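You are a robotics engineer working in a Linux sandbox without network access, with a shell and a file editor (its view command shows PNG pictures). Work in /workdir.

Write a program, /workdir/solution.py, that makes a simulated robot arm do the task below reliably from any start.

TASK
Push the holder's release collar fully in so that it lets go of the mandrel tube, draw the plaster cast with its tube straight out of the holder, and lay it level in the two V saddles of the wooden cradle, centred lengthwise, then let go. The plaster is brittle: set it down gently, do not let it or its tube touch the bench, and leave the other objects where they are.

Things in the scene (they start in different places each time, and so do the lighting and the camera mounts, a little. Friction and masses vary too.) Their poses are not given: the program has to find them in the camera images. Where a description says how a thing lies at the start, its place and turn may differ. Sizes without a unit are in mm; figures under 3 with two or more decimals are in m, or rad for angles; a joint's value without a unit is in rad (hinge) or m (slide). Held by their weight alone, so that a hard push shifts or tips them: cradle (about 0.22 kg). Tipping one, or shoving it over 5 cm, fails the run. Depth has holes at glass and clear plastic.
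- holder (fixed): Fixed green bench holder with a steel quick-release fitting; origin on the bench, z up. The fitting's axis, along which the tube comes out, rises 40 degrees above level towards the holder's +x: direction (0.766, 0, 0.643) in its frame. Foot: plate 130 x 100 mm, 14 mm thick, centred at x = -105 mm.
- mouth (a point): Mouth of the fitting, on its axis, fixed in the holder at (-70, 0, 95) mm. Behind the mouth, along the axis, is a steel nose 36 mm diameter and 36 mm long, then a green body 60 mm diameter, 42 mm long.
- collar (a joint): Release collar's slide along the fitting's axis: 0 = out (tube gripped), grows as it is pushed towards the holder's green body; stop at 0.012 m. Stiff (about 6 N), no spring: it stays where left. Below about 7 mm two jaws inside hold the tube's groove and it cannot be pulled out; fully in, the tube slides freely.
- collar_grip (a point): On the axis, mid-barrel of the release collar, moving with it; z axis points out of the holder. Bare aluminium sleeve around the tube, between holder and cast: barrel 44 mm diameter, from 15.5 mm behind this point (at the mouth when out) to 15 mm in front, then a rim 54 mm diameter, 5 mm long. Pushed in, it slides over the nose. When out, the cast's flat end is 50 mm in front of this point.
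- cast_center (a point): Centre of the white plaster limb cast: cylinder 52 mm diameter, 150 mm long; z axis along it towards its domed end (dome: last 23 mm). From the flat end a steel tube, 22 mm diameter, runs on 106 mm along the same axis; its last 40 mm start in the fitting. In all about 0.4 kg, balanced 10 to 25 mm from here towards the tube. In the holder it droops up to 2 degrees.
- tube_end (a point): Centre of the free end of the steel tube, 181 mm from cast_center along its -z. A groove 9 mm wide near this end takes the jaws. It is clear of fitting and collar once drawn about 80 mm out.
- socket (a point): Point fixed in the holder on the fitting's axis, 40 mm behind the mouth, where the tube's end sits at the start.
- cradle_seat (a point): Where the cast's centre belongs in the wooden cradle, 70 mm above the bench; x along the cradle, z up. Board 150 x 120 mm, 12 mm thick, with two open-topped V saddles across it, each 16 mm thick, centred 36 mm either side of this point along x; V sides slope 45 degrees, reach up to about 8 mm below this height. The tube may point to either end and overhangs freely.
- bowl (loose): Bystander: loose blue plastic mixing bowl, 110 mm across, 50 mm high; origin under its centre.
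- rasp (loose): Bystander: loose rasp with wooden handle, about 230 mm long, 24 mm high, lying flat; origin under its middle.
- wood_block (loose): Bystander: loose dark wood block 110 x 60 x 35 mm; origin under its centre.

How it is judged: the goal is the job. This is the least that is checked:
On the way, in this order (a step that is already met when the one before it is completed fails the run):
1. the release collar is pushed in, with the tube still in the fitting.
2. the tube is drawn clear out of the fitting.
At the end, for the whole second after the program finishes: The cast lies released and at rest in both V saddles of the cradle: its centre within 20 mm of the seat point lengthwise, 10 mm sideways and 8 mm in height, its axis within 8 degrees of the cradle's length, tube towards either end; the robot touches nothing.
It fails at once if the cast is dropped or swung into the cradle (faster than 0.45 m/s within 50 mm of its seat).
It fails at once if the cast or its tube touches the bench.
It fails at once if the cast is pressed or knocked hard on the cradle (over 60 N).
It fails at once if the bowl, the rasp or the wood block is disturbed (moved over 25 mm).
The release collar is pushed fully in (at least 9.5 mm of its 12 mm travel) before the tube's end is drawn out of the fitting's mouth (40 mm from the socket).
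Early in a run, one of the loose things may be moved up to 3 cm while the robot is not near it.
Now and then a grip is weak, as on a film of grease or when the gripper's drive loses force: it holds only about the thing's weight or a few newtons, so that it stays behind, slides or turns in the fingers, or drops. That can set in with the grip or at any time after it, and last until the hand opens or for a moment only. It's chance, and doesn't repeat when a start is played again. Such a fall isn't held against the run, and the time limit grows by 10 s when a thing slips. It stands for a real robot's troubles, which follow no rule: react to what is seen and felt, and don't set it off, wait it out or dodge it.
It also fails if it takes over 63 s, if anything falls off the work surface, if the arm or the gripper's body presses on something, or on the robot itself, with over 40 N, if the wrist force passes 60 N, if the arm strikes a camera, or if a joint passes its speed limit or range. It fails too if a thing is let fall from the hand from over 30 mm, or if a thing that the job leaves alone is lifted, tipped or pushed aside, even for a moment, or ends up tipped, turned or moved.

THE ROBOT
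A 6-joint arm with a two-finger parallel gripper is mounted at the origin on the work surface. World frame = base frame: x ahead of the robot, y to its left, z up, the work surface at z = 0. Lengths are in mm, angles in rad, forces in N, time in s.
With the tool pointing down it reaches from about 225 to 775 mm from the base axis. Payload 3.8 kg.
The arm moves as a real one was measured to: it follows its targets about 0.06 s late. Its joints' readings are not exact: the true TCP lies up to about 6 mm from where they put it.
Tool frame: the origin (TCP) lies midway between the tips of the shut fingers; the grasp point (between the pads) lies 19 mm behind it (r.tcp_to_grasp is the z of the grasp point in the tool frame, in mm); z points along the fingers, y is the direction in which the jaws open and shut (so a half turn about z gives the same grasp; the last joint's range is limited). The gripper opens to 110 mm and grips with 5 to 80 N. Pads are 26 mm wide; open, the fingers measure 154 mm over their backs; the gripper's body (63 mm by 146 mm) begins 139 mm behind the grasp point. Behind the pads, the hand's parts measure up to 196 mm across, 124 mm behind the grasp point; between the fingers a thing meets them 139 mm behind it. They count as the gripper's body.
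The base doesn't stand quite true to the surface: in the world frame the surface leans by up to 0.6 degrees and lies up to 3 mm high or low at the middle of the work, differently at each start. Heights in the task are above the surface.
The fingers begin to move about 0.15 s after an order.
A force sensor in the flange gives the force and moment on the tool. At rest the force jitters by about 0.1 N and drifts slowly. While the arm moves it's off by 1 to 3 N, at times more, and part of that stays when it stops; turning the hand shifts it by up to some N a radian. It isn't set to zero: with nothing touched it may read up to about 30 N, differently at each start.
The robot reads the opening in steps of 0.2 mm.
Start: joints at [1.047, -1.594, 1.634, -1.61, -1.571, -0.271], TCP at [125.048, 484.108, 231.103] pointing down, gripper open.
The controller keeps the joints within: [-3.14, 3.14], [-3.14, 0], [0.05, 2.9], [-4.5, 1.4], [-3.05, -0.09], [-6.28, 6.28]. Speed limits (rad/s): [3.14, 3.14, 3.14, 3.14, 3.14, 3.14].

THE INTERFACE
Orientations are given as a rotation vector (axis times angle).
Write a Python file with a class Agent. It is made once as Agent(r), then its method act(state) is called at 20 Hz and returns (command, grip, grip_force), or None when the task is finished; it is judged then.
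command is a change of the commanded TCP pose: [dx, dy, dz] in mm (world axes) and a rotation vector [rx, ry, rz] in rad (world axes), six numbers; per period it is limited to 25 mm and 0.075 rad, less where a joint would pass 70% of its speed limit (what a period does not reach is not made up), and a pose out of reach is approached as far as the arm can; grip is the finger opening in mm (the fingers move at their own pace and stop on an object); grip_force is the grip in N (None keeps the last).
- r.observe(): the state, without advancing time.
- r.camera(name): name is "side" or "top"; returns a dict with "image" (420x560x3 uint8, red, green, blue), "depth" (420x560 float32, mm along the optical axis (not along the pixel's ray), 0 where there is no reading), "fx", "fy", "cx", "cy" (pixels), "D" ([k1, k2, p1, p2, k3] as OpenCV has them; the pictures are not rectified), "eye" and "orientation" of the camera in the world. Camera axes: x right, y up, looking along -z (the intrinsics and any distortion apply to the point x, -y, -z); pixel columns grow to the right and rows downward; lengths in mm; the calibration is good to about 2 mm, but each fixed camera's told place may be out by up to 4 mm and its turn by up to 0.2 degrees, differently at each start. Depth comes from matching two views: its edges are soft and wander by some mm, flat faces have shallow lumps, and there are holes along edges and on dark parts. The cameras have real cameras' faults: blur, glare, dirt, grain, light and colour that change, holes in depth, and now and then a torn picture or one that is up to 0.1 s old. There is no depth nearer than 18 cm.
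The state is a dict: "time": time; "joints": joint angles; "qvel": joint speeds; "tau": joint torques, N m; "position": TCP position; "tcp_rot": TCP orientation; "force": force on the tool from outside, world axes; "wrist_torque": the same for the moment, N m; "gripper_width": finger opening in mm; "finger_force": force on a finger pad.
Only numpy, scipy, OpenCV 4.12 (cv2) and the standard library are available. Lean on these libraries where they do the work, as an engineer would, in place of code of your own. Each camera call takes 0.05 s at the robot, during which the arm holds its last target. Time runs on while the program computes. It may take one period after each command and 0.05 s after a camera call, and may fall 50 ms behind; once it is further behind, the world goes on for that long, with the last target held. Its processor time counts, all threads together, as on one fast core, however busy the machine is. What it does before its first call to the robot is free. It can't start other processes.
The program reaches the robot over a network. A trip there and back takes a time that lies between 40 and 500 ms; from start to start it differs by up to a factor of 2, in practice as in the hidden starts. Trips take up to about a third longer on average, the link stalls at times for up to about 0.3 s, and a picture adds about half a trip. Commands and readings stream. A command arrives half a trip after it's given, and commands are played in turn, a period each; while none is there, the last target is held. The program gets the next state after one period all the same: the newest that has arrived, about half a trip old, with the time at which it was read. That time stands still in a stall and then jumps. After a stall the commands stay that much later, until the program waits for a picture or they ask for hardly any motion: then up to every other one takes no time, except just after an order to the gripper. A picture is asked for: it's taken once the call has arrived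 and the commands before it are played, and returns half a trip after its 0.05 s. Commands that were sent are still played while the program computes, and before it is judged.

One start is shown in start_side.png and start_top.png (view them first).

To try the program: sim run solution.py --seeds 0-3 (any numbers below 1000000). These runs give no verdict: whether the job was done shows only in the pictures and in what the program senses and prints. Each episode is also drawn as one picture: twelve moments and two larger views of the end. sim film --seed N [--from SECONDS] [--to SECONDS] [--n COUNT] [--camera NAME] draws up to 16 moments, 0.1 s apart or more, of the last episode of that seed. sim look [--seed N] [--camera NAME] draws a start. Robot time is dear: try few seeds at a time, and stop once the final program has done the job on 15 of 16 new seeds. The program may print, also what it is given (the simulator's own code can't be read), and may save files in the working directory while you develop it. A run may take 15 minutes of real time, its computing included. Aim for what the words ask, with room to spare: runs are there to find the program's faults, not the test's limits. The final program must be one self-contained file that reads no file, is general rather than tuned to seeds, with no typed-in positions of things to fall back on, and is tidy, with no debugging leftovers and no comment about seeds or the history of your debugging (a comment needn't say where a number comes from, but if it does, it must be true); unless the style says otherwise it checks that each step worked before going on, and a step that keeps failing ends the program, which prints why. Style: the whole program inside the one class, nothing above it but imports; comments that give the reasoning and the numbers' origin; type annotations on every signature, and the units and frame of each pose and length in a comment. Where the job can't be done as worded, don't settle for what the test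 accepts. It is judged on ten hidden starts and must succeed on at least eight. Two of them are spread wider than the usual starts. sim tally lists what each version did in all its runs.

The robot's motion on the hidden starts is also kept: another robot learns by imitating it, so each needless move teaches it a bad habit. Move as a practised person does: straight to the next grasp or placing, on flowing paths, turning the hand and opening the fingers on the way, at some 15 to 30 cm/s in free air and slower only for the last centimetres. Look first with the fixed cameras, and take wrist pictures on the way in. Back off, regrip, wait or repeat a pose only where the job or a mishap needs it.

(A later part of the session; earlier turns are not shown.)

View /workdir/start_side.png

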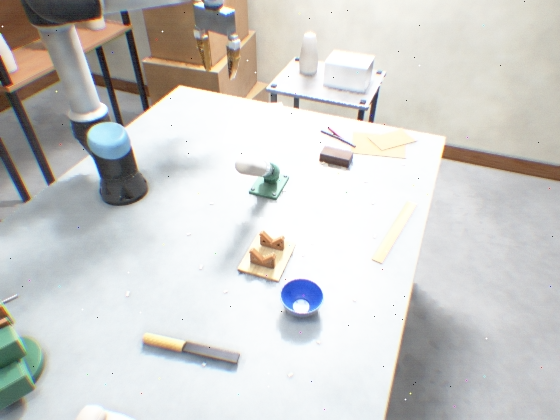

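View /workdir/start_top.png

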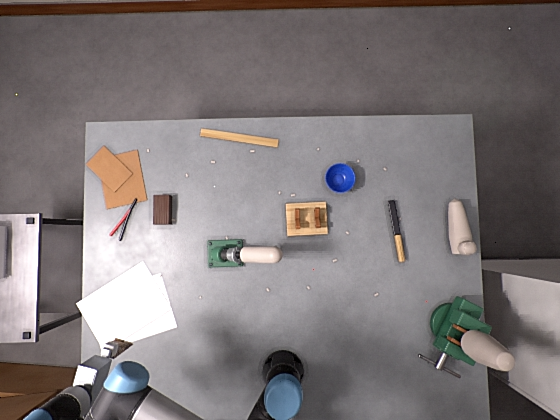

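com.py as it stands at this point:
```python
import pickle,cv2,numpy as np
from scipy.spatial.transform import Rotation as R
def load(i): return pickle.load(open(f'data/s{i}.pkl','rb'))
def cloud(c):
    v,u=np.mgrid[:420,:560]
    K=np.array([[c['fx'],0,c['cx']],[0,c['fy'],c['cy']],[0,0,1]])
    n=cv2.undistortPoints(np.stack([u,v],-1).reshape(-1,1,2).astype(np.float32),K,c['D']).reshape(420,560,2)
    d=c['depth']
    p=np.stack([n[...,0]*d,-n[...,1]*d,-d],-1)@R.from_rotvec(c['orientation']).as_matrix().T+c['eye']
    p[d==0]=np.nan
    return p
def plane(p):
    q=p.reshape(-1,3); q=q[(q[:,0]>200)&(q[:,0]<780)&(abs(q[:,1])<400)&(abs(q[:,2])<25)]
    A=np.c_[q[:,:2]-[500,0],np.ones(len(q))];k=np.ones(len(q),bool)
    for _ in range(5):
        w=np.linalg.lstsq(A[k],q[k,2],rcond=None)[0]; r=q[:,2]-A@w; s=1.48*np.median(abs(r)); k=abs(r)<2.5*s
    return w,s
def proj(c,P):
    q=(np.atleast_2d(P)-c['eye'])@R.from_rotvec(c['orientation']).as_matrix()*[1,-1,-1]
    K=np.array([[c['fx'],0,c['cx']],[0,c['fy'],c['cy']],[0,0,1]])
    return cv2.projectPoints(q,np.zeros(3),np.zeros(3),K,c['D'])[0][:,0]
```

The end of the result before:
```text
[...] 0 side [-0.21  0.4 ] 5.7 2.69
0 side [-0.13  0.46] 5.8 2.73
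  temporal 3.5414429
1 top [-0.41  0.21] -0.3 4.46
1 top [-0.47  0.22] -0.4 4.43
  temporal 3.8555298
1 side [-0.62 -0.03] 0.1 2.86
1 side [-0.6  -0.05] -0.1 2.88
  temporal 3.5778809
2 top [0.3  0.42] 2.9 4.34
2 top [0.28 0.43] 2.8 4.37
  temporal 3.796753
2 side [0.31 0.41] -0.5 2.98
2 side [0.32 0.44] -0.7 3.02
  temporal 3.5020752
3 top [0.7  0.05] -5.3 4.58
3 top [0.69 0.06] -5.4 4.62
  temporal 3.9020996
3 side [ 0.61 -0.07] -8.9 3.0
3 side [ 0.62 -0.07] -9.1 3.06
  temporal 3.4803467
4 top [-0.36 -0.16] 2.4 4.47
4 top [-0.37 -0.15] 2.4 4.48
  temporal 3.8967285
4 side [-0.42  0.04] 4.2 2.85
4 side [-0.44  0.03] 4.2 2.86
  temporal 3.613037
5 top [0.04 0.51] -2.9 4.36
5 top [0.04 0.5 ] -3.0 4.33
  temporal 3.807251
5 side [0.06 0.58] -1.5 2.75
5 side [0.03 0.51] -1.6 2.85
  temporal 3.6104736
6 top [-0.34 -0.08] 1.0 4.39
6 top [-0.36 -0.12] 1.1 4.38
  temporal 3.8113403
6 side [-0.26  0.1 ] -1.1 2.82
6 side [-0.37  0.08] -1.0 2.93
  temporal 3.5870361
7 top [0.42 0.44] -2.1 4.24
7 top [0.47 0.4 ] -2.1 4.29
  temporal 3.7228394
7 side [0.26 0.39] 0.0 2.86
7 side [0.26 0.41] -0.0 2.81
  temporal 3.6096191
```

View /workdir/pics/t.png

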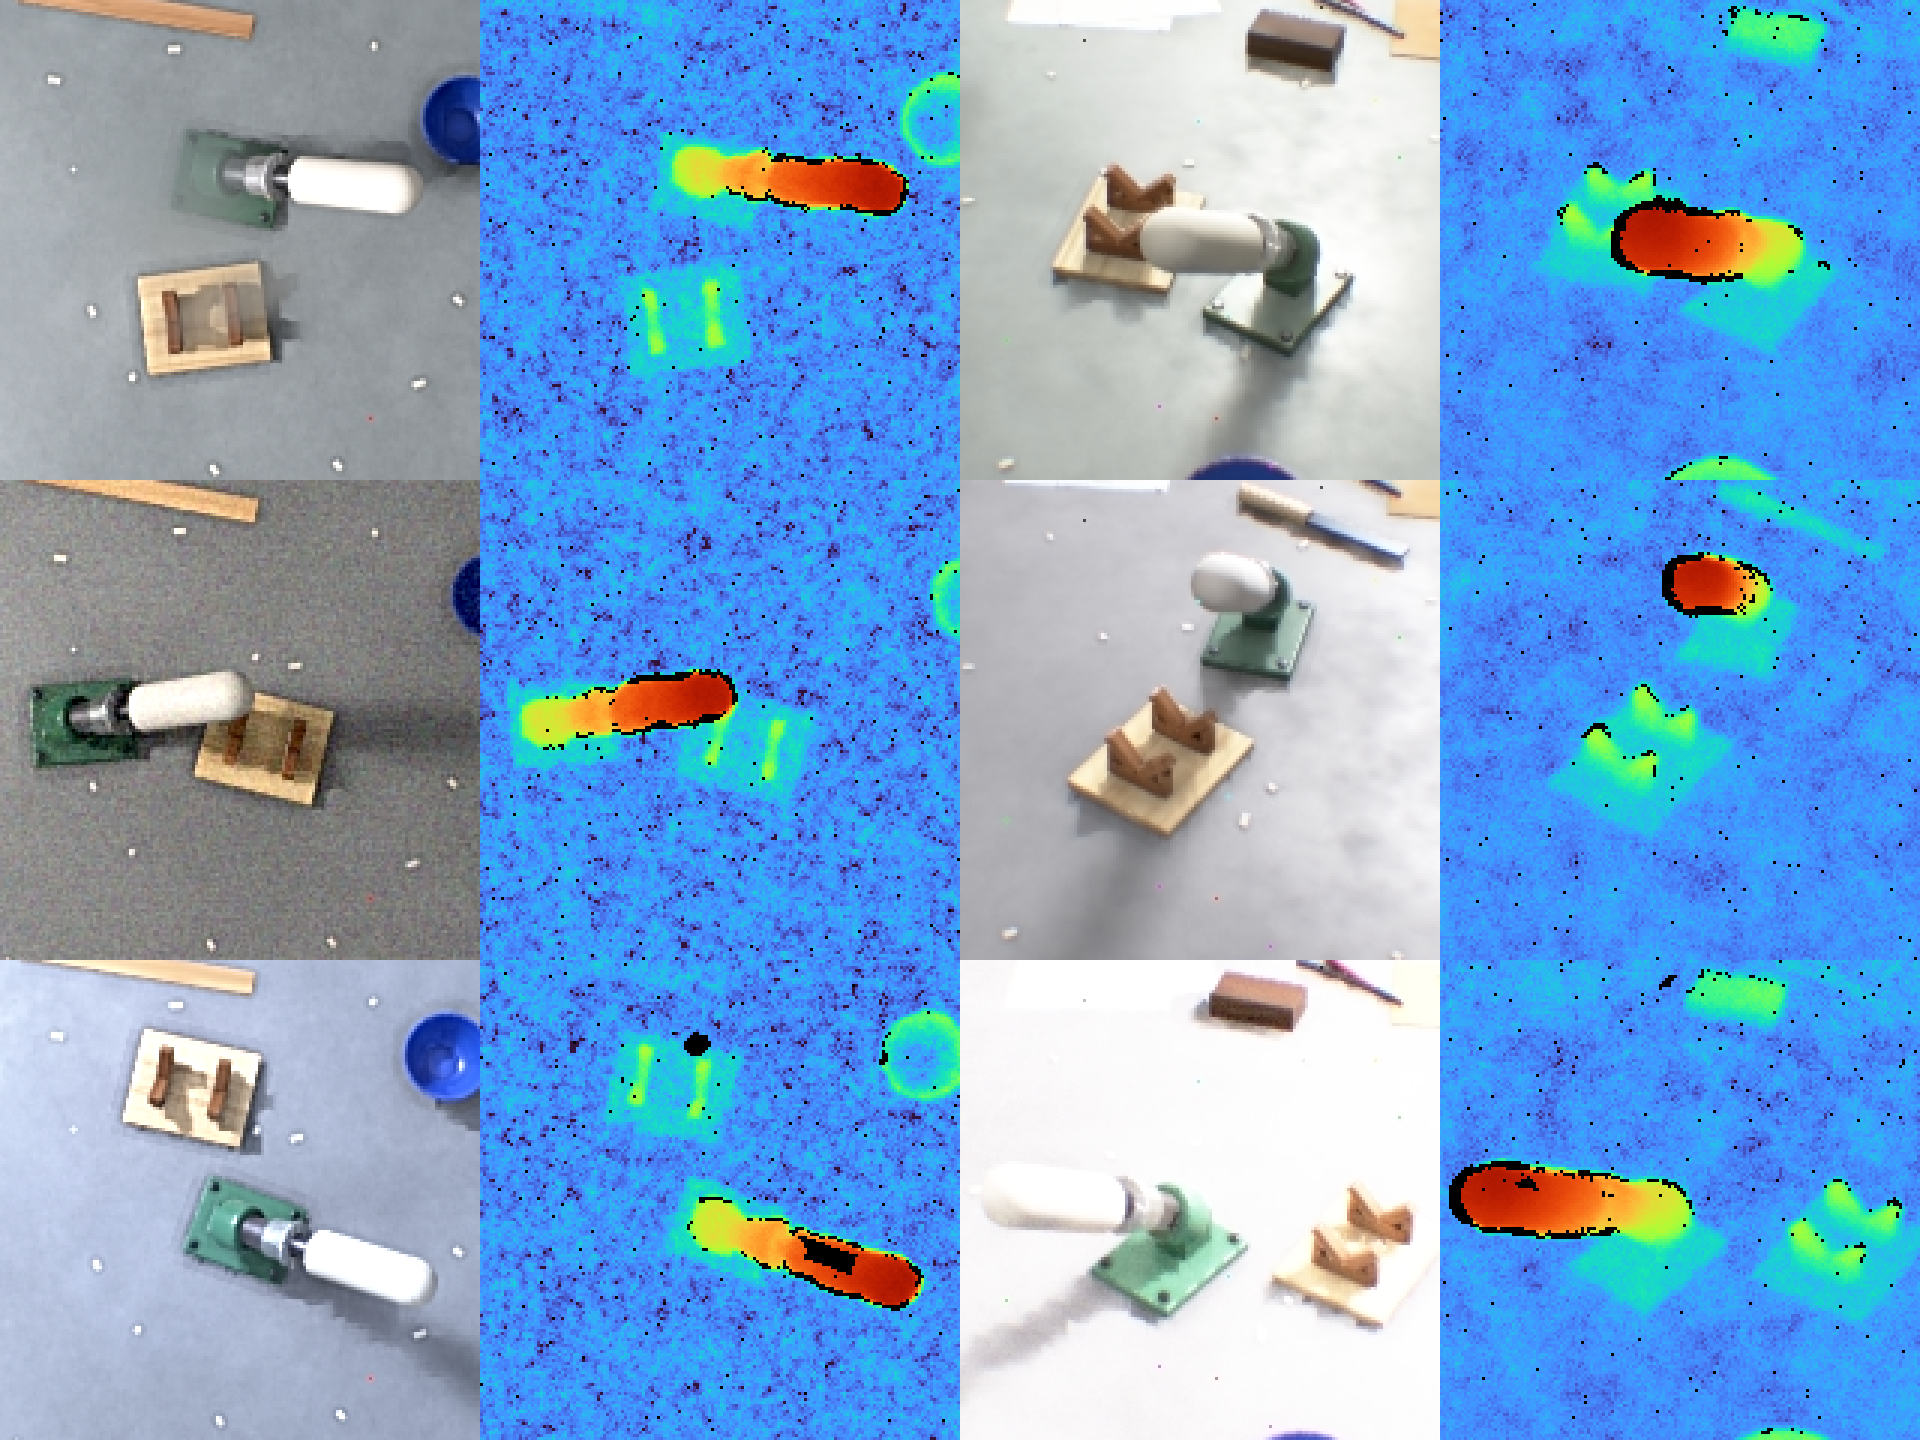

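```bash
cd /workdir; cat > p1.py <<'E'
from com import *
from scipy.optimize import least_squares
from scipy import ndimage
def cyl(s,r,a,b,rad):
    u=np.maximum(a-s,s-b);v=r-rad
    return np.hypot(np.maximum(u,0),np.maximum(v,0))+np.minimum(np.maximum(u,v),0)
def box(p,c,h):
    q=abs(p-c)-h
    return np.linalg.norm(np.maximum(q,0),axis=-1)+np.minimum(q.max(-1),0)
def sr(p,o,a):
    d=p-o;s=d@a;return s,np.linalg.norm(d-s[:,None]*a,axis=1)
def cast(p,c,a):
    s,r=sr(p,c,a)
    return np.minimum.reduce([np.where(s>49,np.hypot(s-49,r)-26,cyl(s,r,-75,200,26)),cyl(s,r,-181,-75,11)])
A=np.array([.766,0,.643]);M=np.array([-70,0,95.])
def loc(p,x): return (p-[x[0],x[1],0])@R.from_euler('z',x[2]).as_matrix()
def holder(q):
    s,r=sr(q,M,A)
    return np.minimum.reduce([cyl(s,r,0,30.5,22),cyl(s,r,30.5,35.5,27),cyl(s,r,-36,0,18),cyl(s,r,-78,-36,30),box(q,[-105,0,7],[65,50,7])])
def full(x,p,dr=1):
    q=loc(p,x);e=np.radians(40-dr);a=np.array([np.cos(e),0,np.sin(e)])
    return np.minimum(holder(q),cast(q,M-20*A+161*a,a))
def cradle(x,p):
    q=abs(loc(p,x));q[:,2]=p[:,2]
    sad=np.maximum(box(q,[36,0,31],[8,40,31]),(q[:,2]-33.2-q[:,1])*.707)
    return np.minimum(sad,box(q,[0,0,6],[75,60,6]))
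H={'top':[],'side':[]};C={'top':[],'side':[]};tiles=[]
for i in range(8):
    d=load(i)
    for n in('top','side'):
      for c in d[n][:2]:
        p=cloud(c);w,s=plane(p);p=p.reshape(-1,3);p=p[(p[:,0]>220)&(p[:,0]<800)&(abs(p[:,1])<330)]
        p[:,2]-=(p[:,0]-500)*w[0]+p[:,1]*w[1]+w[2]
        if n=='top':
            q=p[p[:,2]>120];g=np.polyfit(q[:,2],q[:,:2],1)[0];x0=[*q[:,:2].mean(0),np.arctan2(g[1],g[0])]
        q=p[(p[:,2]>70)&(full(x0,p)<40)]
        x=least_squares(full,x0,args=(q,),loss='cauchy',f_scale=3,x_scale=[1,1,.01]).x
        xd=least_squares(lambda x:full(x,q,x[3]),[*x,1],loss='cauchy',f_scale=3,x_scale=[1,1,.01,1]).x
        H[n].append(loc(p[full(x,p)<40],x))
        if n=='top':
            q=p[(p[:,2]>54)&(p[:,2]<70)&(full(x,p)>30)&(p[:,1]>-170)];m=np.median(q[:,:2],0);q=q[np.linalg.norm(q[:,:2]-m,axis=1)<110];y0=[*q[:,:2].mean(0),np.pi/2]
        y=y0
        for _ in range(2):
            q=p[(p[:,2]>6)&(cradle(y,p)<20)&(full(x,p)>15)]
            y=least_squares(cradle,y,args=(q,),loss='cauchy',f_scale=3,x_scale=[1,1,.01]).x
        C[n].append(loc(p[cradle(y,p)<20],y))
        print(i,n.ljust(4),np.round(x*[1,1,57.3],1),np.round(xd*[1,1,57.3,1],1),np.round(y*[1,1,57.3],1),np.round((y-x)[:2],1))
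      im=cv2.resize(c['image'][...,::-1],None,fx=4,fy=4,interpolation=cv2.INTER_CUBIC)
      def draw(P,x):
        P=np.array(P,float)@R.from_euler('z',x[2]).as_matrix().T+[x[0],x[1],0];P[:,2]+=(P[:,0]-500)*w[0]+P[:,1]*w[1]+w[2]
        u=(proj(c,P)+.5)*4-.5;cv2.polylines(im,[np.int32(u*16)],True,(0,0,255),1,cv2.LINE_AA,4);return u.mean(0)
      t=np.linspace(0,6.28,30)[:,None]
      for s_,r_ in((35,27),(66,26),(190,26)): m1=draw(M+s_*A+r_*(np.cos(t)*[0,1,0]+np.sin(t)*[-.643,0,.766]),x)
      m0=draw([[-170,-50,14],[-170,50,14],[-40,50,14],[-40,-50,14]],x)
      m2=draw([[-75,-60,12],[-75,60,12],[75,60,12],[75,-60,12]],y)
      m=np.int32((m0+m1+m2)/3);tiles.append(im[m[1]-240:m[1]+240,m[0]-240:m[0]+240])
cv2.imwrite('pics/t.png',np.vstack([np.hstack(tiles[k:k+4]) for k in(0,4,8)]))
def sc(P,a,b,oa,ob,k):
    h=np.histogram2d(-P[:,b]+ob,P[:,a]+oa,bins=(150,200),range=((0,150*k),(0,200*k)))[0]
    return cv2.resize(np.uint8(np.clip(np.sqrt(h)*50,0,255)),None,fx=3,fy=3,interpolation=0)
rows=[]
for n in H:
    h=np.vstack(H[n]);c=np.vstack(C[n])
    rows.append(np.hstack([sc(h[abs(h[:,1])<(10 if n=='top' else 35)],0,2,220,280,2),sc(c[abs(abs(c[:,0])-36)<12],1,2,100,100,1),sc(c[c[:,2]>25],0,1,100,75,1)]))
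cv2.imwrite('pics/u.png',np.vstack(rows))
E
python3 p1.py
```

View /workdir/pics/t.png

View /workdir/pics/u.png

```text
0 top  [442.5  95.5 135.4] [442.5  95.5 135.4   1. ] [660.8  39.3  77.4] [218.3 -56.2]
0 top  [445.   93.5 135.4] [445.   93.5 135.4   1. ] [659.2  35.1  91.7] [214.3 -58.4]
0 side [449.3  91.4 143.1] [449.3  91.4 143.1   1. ] [643.4  45.8  76.8] [194.1 -45.6]
0 side [445.   93.5 135.4] [445.   93.5 135.4   1. ] [642.6  46.6  77.6] [197.6 -46.9]
1 top  [522.6 138.7  89.5] [522.6 138.7  89.5   1. ] [562.9 152.4  93.7] [40.4 13.7]
1 top  [494.9  37.8 229.4] [ 495.9   35.2  230.4 -636.6] [709.6  35.4  86.6] [214.7  -2.4]
1 side [452.5 142.9 150.4] [452.5 142.9 150.4   1. ] [711.5  28.5  89.8] [ 259.  -114.4]
1 side [450.7 141.1 151. ] [450.7 141.1 151.    1. ] [712.7  28.   88.6] [ 262.  -113.1]
2 top  [443.2 183.  164.9] [443.1 182.8 165.    1. ] [569.  243.9  94.7] [125.8  60.9]
2 top  [465.7  86.  228.1] [465.7  86.  228.1   1. ] [580.3 225.5  90.9] [114.6 139.5]
2 side [412.9 193.3 148.3] [412.9 193.3 148.3   1. ] [572.5 235.6  82.8] [159.6  42.3]
2 side [412.9 193.3 148.3] [412.9 193.3 148.3   1. ] [574.6 238.4  81.2] [161.6  45.1]
3 top  [453.8 113.3 106.1] [453.8 113.3 106.1   1. ] [629.3 -21.3  94.6] [ 175.5 -134.6]
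3 top  [372.1  74.9 170.5] [398.3 -25.1 218.    1. ] [545.8 112.1 100.7] [173.7  37.2]
3 side [558.6 -56.  299.9] [558.6 -56.  299.9   1. ] [526.7 143.4  69.8] [-31.9 199.4]
3 side [378.4 125.8 147. ] [378.4 125.8 147.    1. ] [526.8 140.1  68.2] [148.4  14.2]
4 top  [510.9  91.6 166.8] [510.9  91.6 166.8   1. ] [611.5 174.5  90.4] [100.6  82.9]
4 top  [468.4 120.  167.3] [466.7 103.9 176.    1. ] [459.9 -35.7  79.3] [  -8.5 -155.7]
4 side [473.8 128.6 143.8] [473.8 128.6 143.8   1. ] [458.1 -34.5  78.8] [ -15.7 -163.1]
4 side [442.7 148.9 143.9] [442.7 148.9 143.9   1. ] [458.4 -34.8  80.3] [  15.7 -183.7]
5 top  [370.7 -59.9 205.3] [370.7 -59.9 205.3   1. ] [577.5  42.9 118.2] [206.8 102.9]
5 top  [375.  -23.1 159.9] [375.  -23.1 159.9   1. ] [541.3  27.   82.5] [166.3  50.1]
5 side [432.3 -51.2 187.6] [432.1 -49.5 194.4  36.2] [533.6  53.6  86.8] [101.2 104.7]
5 side [390.7  57.4 135.9] [390.7  57.4 135.9   1. ] [528.1  45.2  69.1] [137.4 -12.2]
6 top  [472.8 113.8 164.2] [472.8 113.8 164.2   1. ] [423.8 161.   84.7] [-49.   47.2]
6 top  [471.2  96.7 174.9] [471.   95.2 176.3 134.8] [423.6 161.6  85.4] [-47.5  64.8]
6 side [461.8 115.1 140.7] [461.8 115.1 140.7   1. ] [423.6 170.9  86.5] [-38.2  55.8]
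6 side [461.8 115.1 140.7] [461.8 115.1 140.7   1. ] [424.6 170.4  86.2] [-37.2  55.3]
7 top  [404.7 170.3 133.6] [404.5 169.9 133.9   3.1] [490.5 210.7  81.3] [85.8 40.3]
7 top  [398.  165.2 142.6] [398.  165.2 142.6   1. ] [494.9 209.5  76.8] [96.9 44.4]
7 side [360.5 115.7 187.6] [360.5 116.9 186.9   4.9] [484.9 232.8  74.9] [124.4 117.1]
7 side [409.4  79.5 217.5] [411.9  75.3 221.8  -6.2] [491.2 235.   79.1] [ 81.8 155.5]
```

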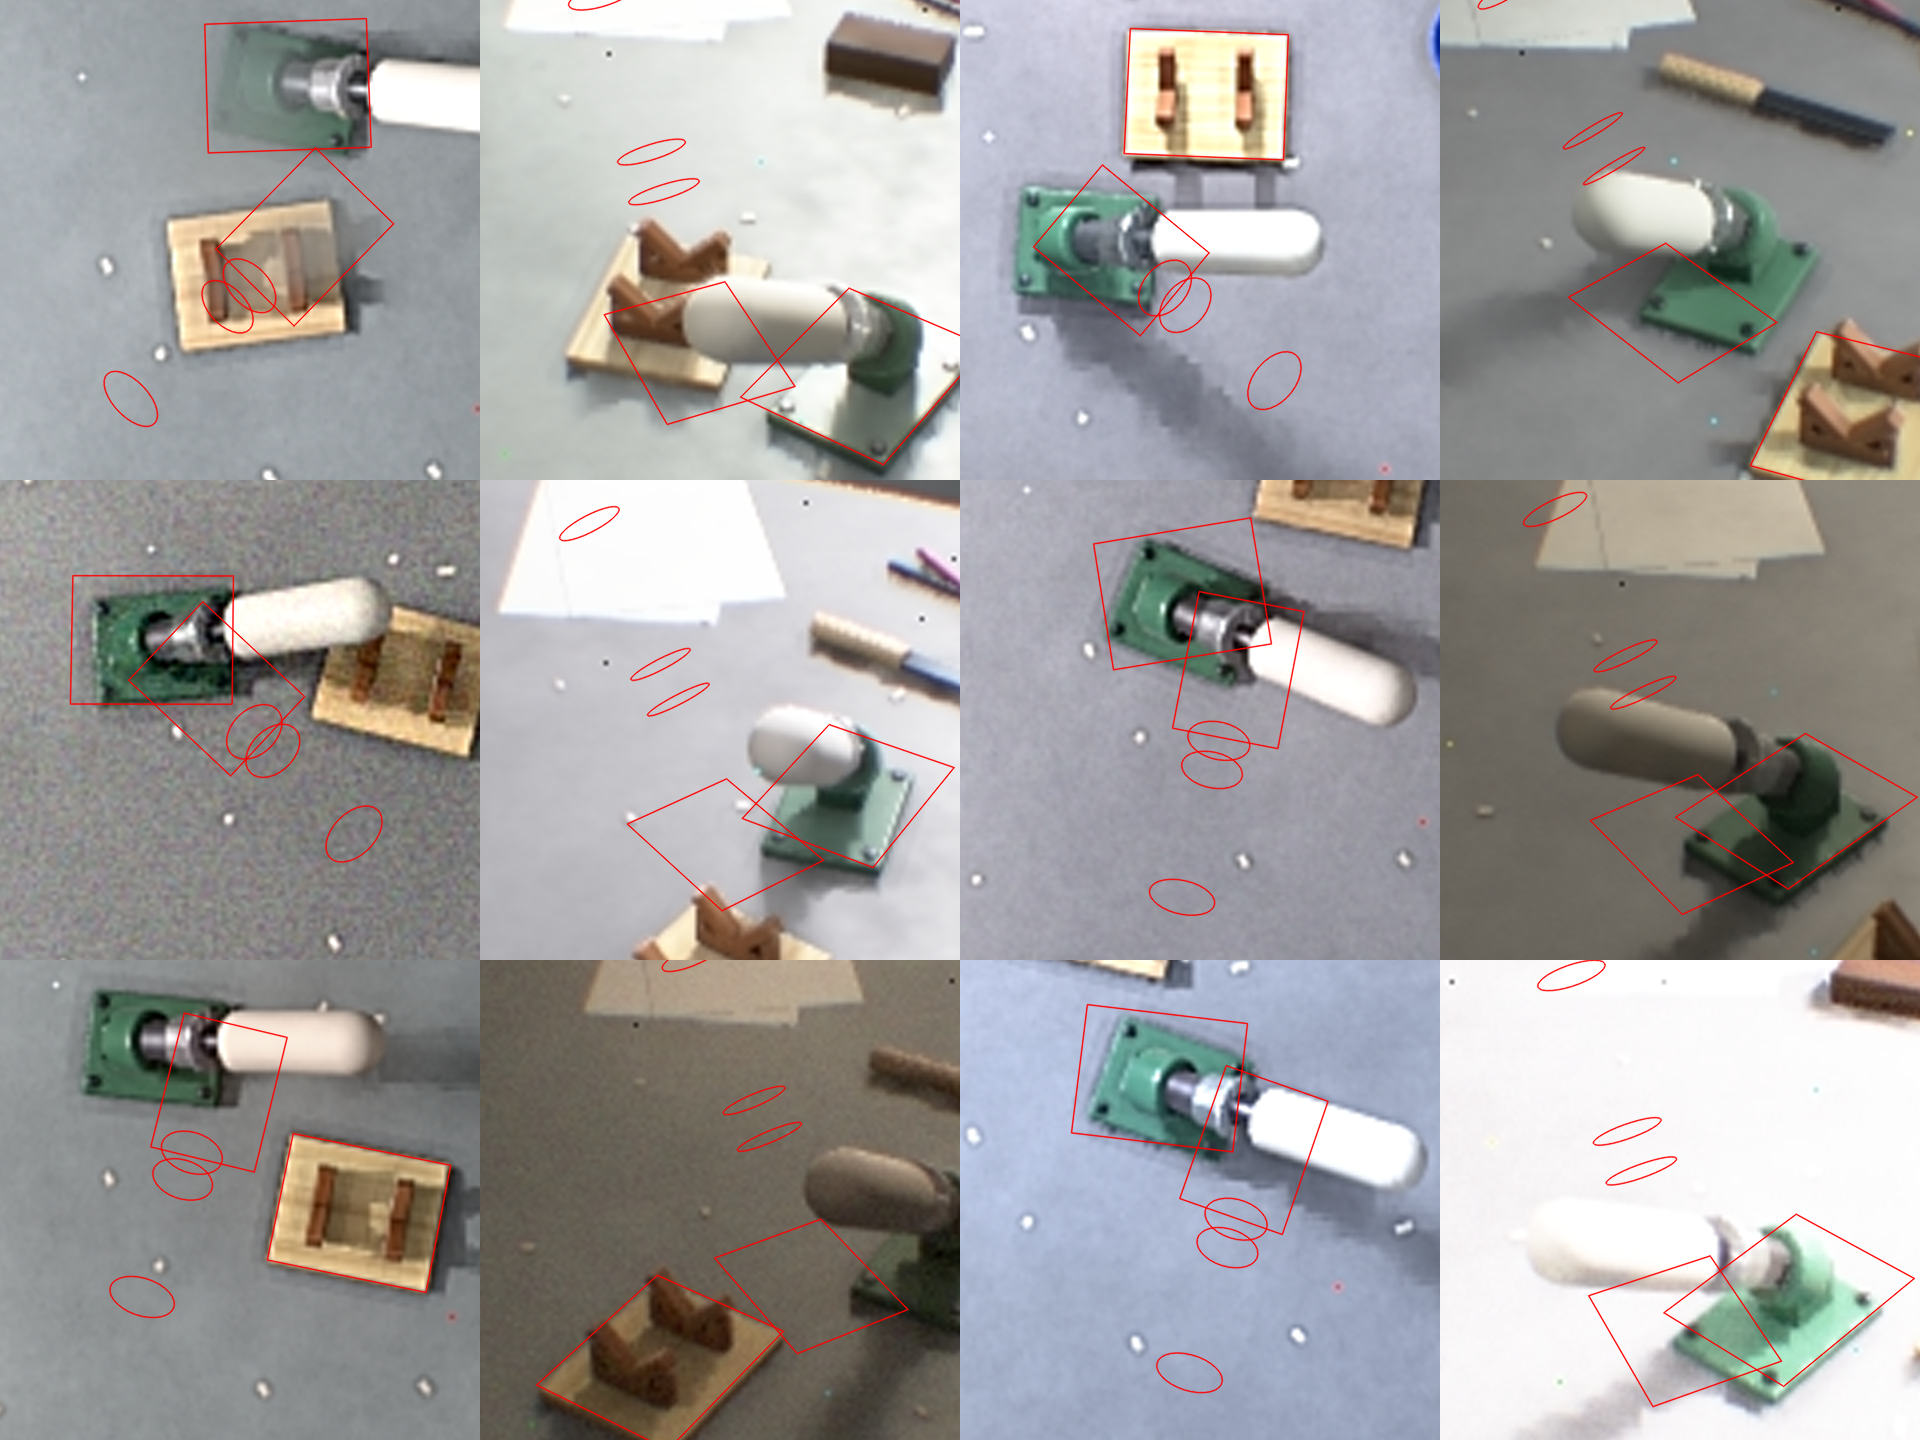

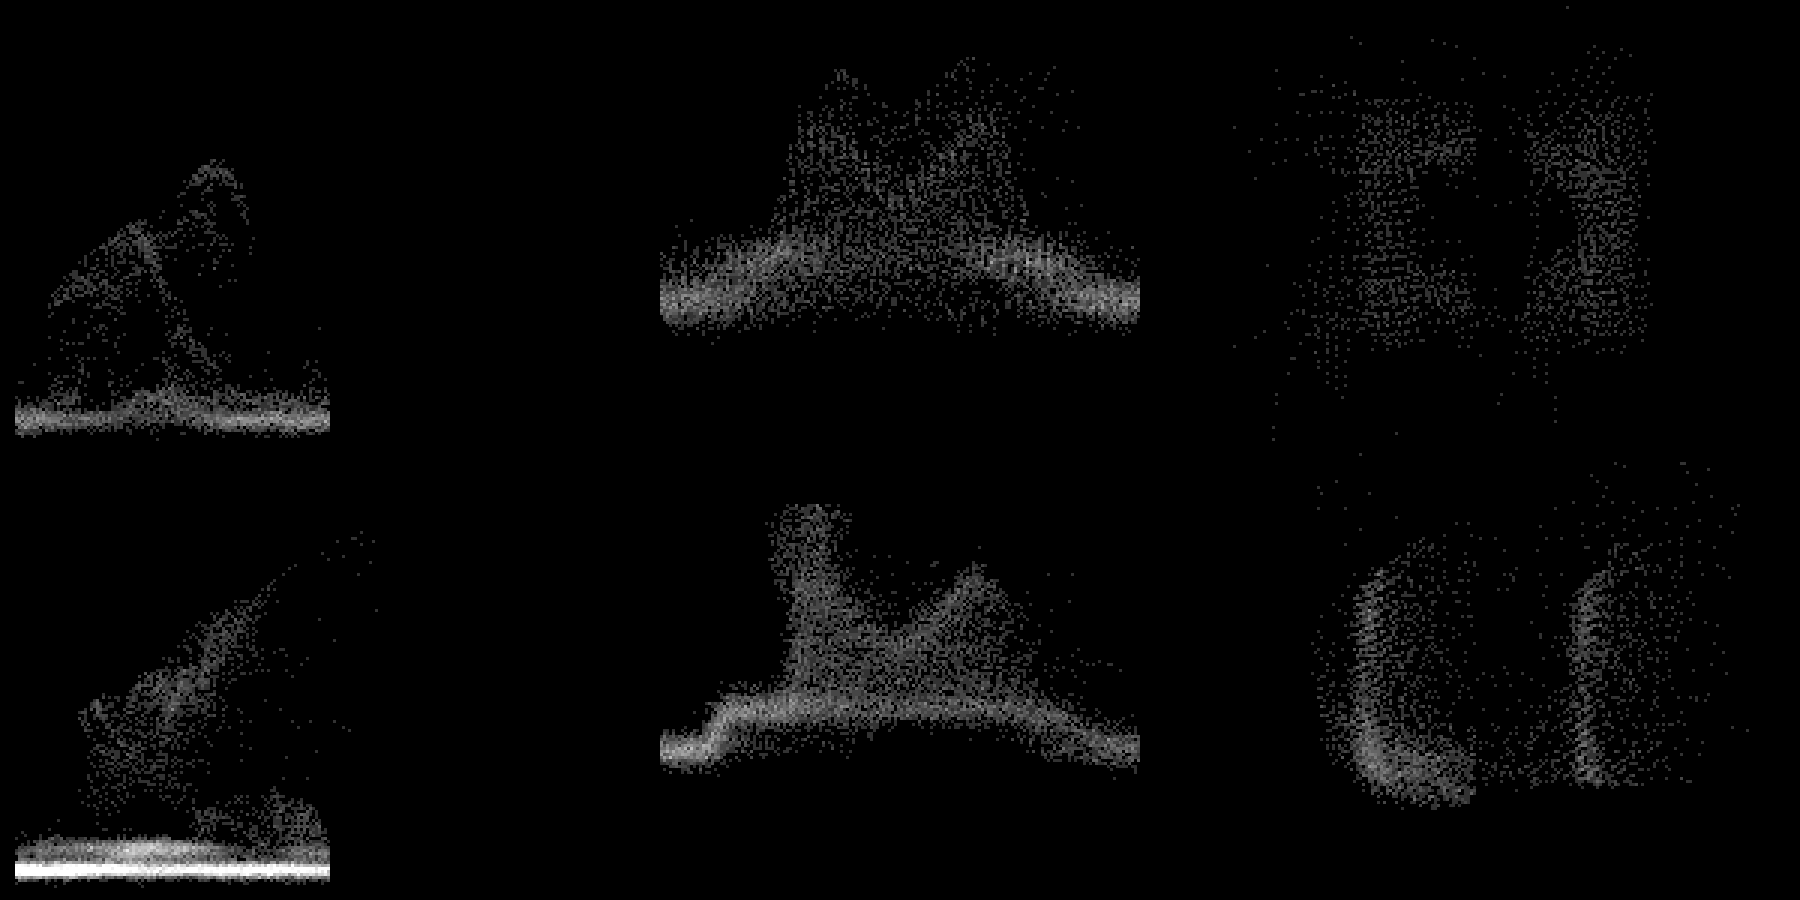

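```bash
cd /workdir; sed -i 's/q=p\[p\[:,2\]>120\]/q=p[(p[:,2]>120)\&(p[:,2]<280)]/' p1.py; python3 p1.py
```

View /workdir/pics/t.png

View /workdir/pics/u.png

```text
0 top  [636.  -74.1 -99.9] [ 634.6  -69.4 -101.3    3. ] [483.5  63.5  97.6] [-152.6  137.6]
0 top  [ 635.1  -75.9 -101.3] [ 634.7  -70.3 -101.8    2.9] [484.1  64.4  97.8] [-151.   140.3]
0 side [ 627.7  -75.8 -101.7] [ 628.7  -72.  -101.1    2.9] [481.4  61.3  98.2] [-146.3  137.1]
0 side [ 628.4  -75.7 -102. ] [ 629.3  -73.  -101.5    2.6] [480.9  60.9  98. ] [-147.5  136.7]
1 top  [561.3  41.  -93.1] [559.8  45.  -94.9   2.9] [710.7  35.   88.6] [149.4  -6. ]
1 top  [560.   41.7 -93.9] [559.9  45.5 -94.9   2.5] [709.5  35.5  86.6] [149.5  -6.2]
1 side [564.4  36.1 -96.5] [564.6  38.7 -96.2   2.4] [711.5  28.5  89.8] [147.1  -7.6]
1 side [565.6  36.5 -96.9] [565.9  39.9 -96.8   2.7] [712.7  28.   88.7] [147.1  -8.6]
2 top  [585.6 104.1 -82. ] [583.5 108.3 -83.6   2.9] [549.6 -10.7  77.3] [ -36.  -114.8]
2 top  [584.8 103.6 -83.2] [583.2 108.3 -84.8   2.9] [551.4 -12.2  75.3] [ -33.3 -115.8]
2 side [582.  105.2 -85.8] [581.9 109.6 -85.4   3.1] [550.2 -10.9  77.2] [ -31.8 -116.1]
2 side [581.  107.4 -86.5] [580.6 111.3 -85.9   3.3] [551.   -9.8  76.3] [ -29.9 -117.2]
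3 top  [ 488.6    4.5 -111.5] [ 490.2    8.6 -111.4    2.8] [665.2 -38.4  80.2] [176.6 -42.9]
3 top  [ 489.3    6.  -111. ] [ 490.3    9.3 -111.3    2.4] [667.5 -37.8  79.9] [178.2 -43.8]
3 side [ 488.7   10.5 -112.2] [ 489.9   13.  -111.8    2.4] [663.9 -30.9  80. ] [175.2 -41.5]
3 side [ 488.2   10.6 -112.9] [ 489.5   13.1 -112.5    2.3] [664.5 -31.6  80.1] [176.3 -42.2]
4 top  [605.4  50.3 -93.4] [604.4  55.5 -94.9   2.9] [460.8 -35.4  78.8] [-144.6  -85.7]
4 top  [604.4  50.2 -93.9] [604.2  55.3 -94.3   2.7] [460.1 -35.4  79.7] [-144.2  -85.6]
4 side [602.6  51.6 -94.8] [603.2  54.2 -94.8   2.4] [458.  -34.5  79. ] [-144.6  -86.1]
4 side [604.1  52.2 -95.8] [604.6  54.8 -95.5   2.2] [458.5 -34.8  80.1] [-145.6  -86.9]
5 top  [ 492.6  -86.6 -110.3] [ 494.4  -81.9 -110.7    3. ] [708.   81.2  76.1] [215.3 167.8]
5 top  [ 493.9  -85.  -109.9] [ 493.6  -81.9 -110.9    2.8] [710.7  81.9  78.8] [216.8 166.9]
5 side [ 491.6  -85.3 -110. ] [ 492.9  -82.6 -109.6    2.3] [706.3  84.5  76.6] [214.7 169.8]
5 side [ 491.8  -84.4 -110.2] [ 492.9  -81.6 -109.9    2.5] [707.5  82.8  77.3] [215.8 167.2]
6 top  [618.5   1.5 -75.1] [616.9   5.7 -76.    2.7] [423.8 161.   84.7] [-194.7  159.5]
6 top  [618.3   1.9 -75.4] [616.8   4.9 -76.2   2.5] [423.6 161.6  85.4] [-194.7  159.7]
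6 side [618.8  10.5 -79.4] [619.4  12.2 -79.6   2.1] [423.5 170.8  86.3] [-195.2  160.3]
6 side [621.2  10.7 -80.7] [621.4  11.1 -80.7   1.3] [424.9 170.2  86.5] [-196.4  159.6]
7 top  [ 452.6   99.  -110.2] [ 453.9  102.4 -109.9    2.5] [689.8 162.5  98.7] [237.2  63.6]
7 top  [ 453.    98.7 -110.9] [ 454.4  102.2 -110.9    2.5] [689.1 162.4  99.4] [236.1  63.8]
7 side [ 450.8  101.3 -109.4] [ 451.3  102.5 -109.3    1.6] [686.5 153.   97.8] [235.7  51.7]
7 side [ 450.4  103.4 -109.8] [ 451.   105.4 -109.7    2.3] [689.  152.3  98.1] [238.6  48.9]
```

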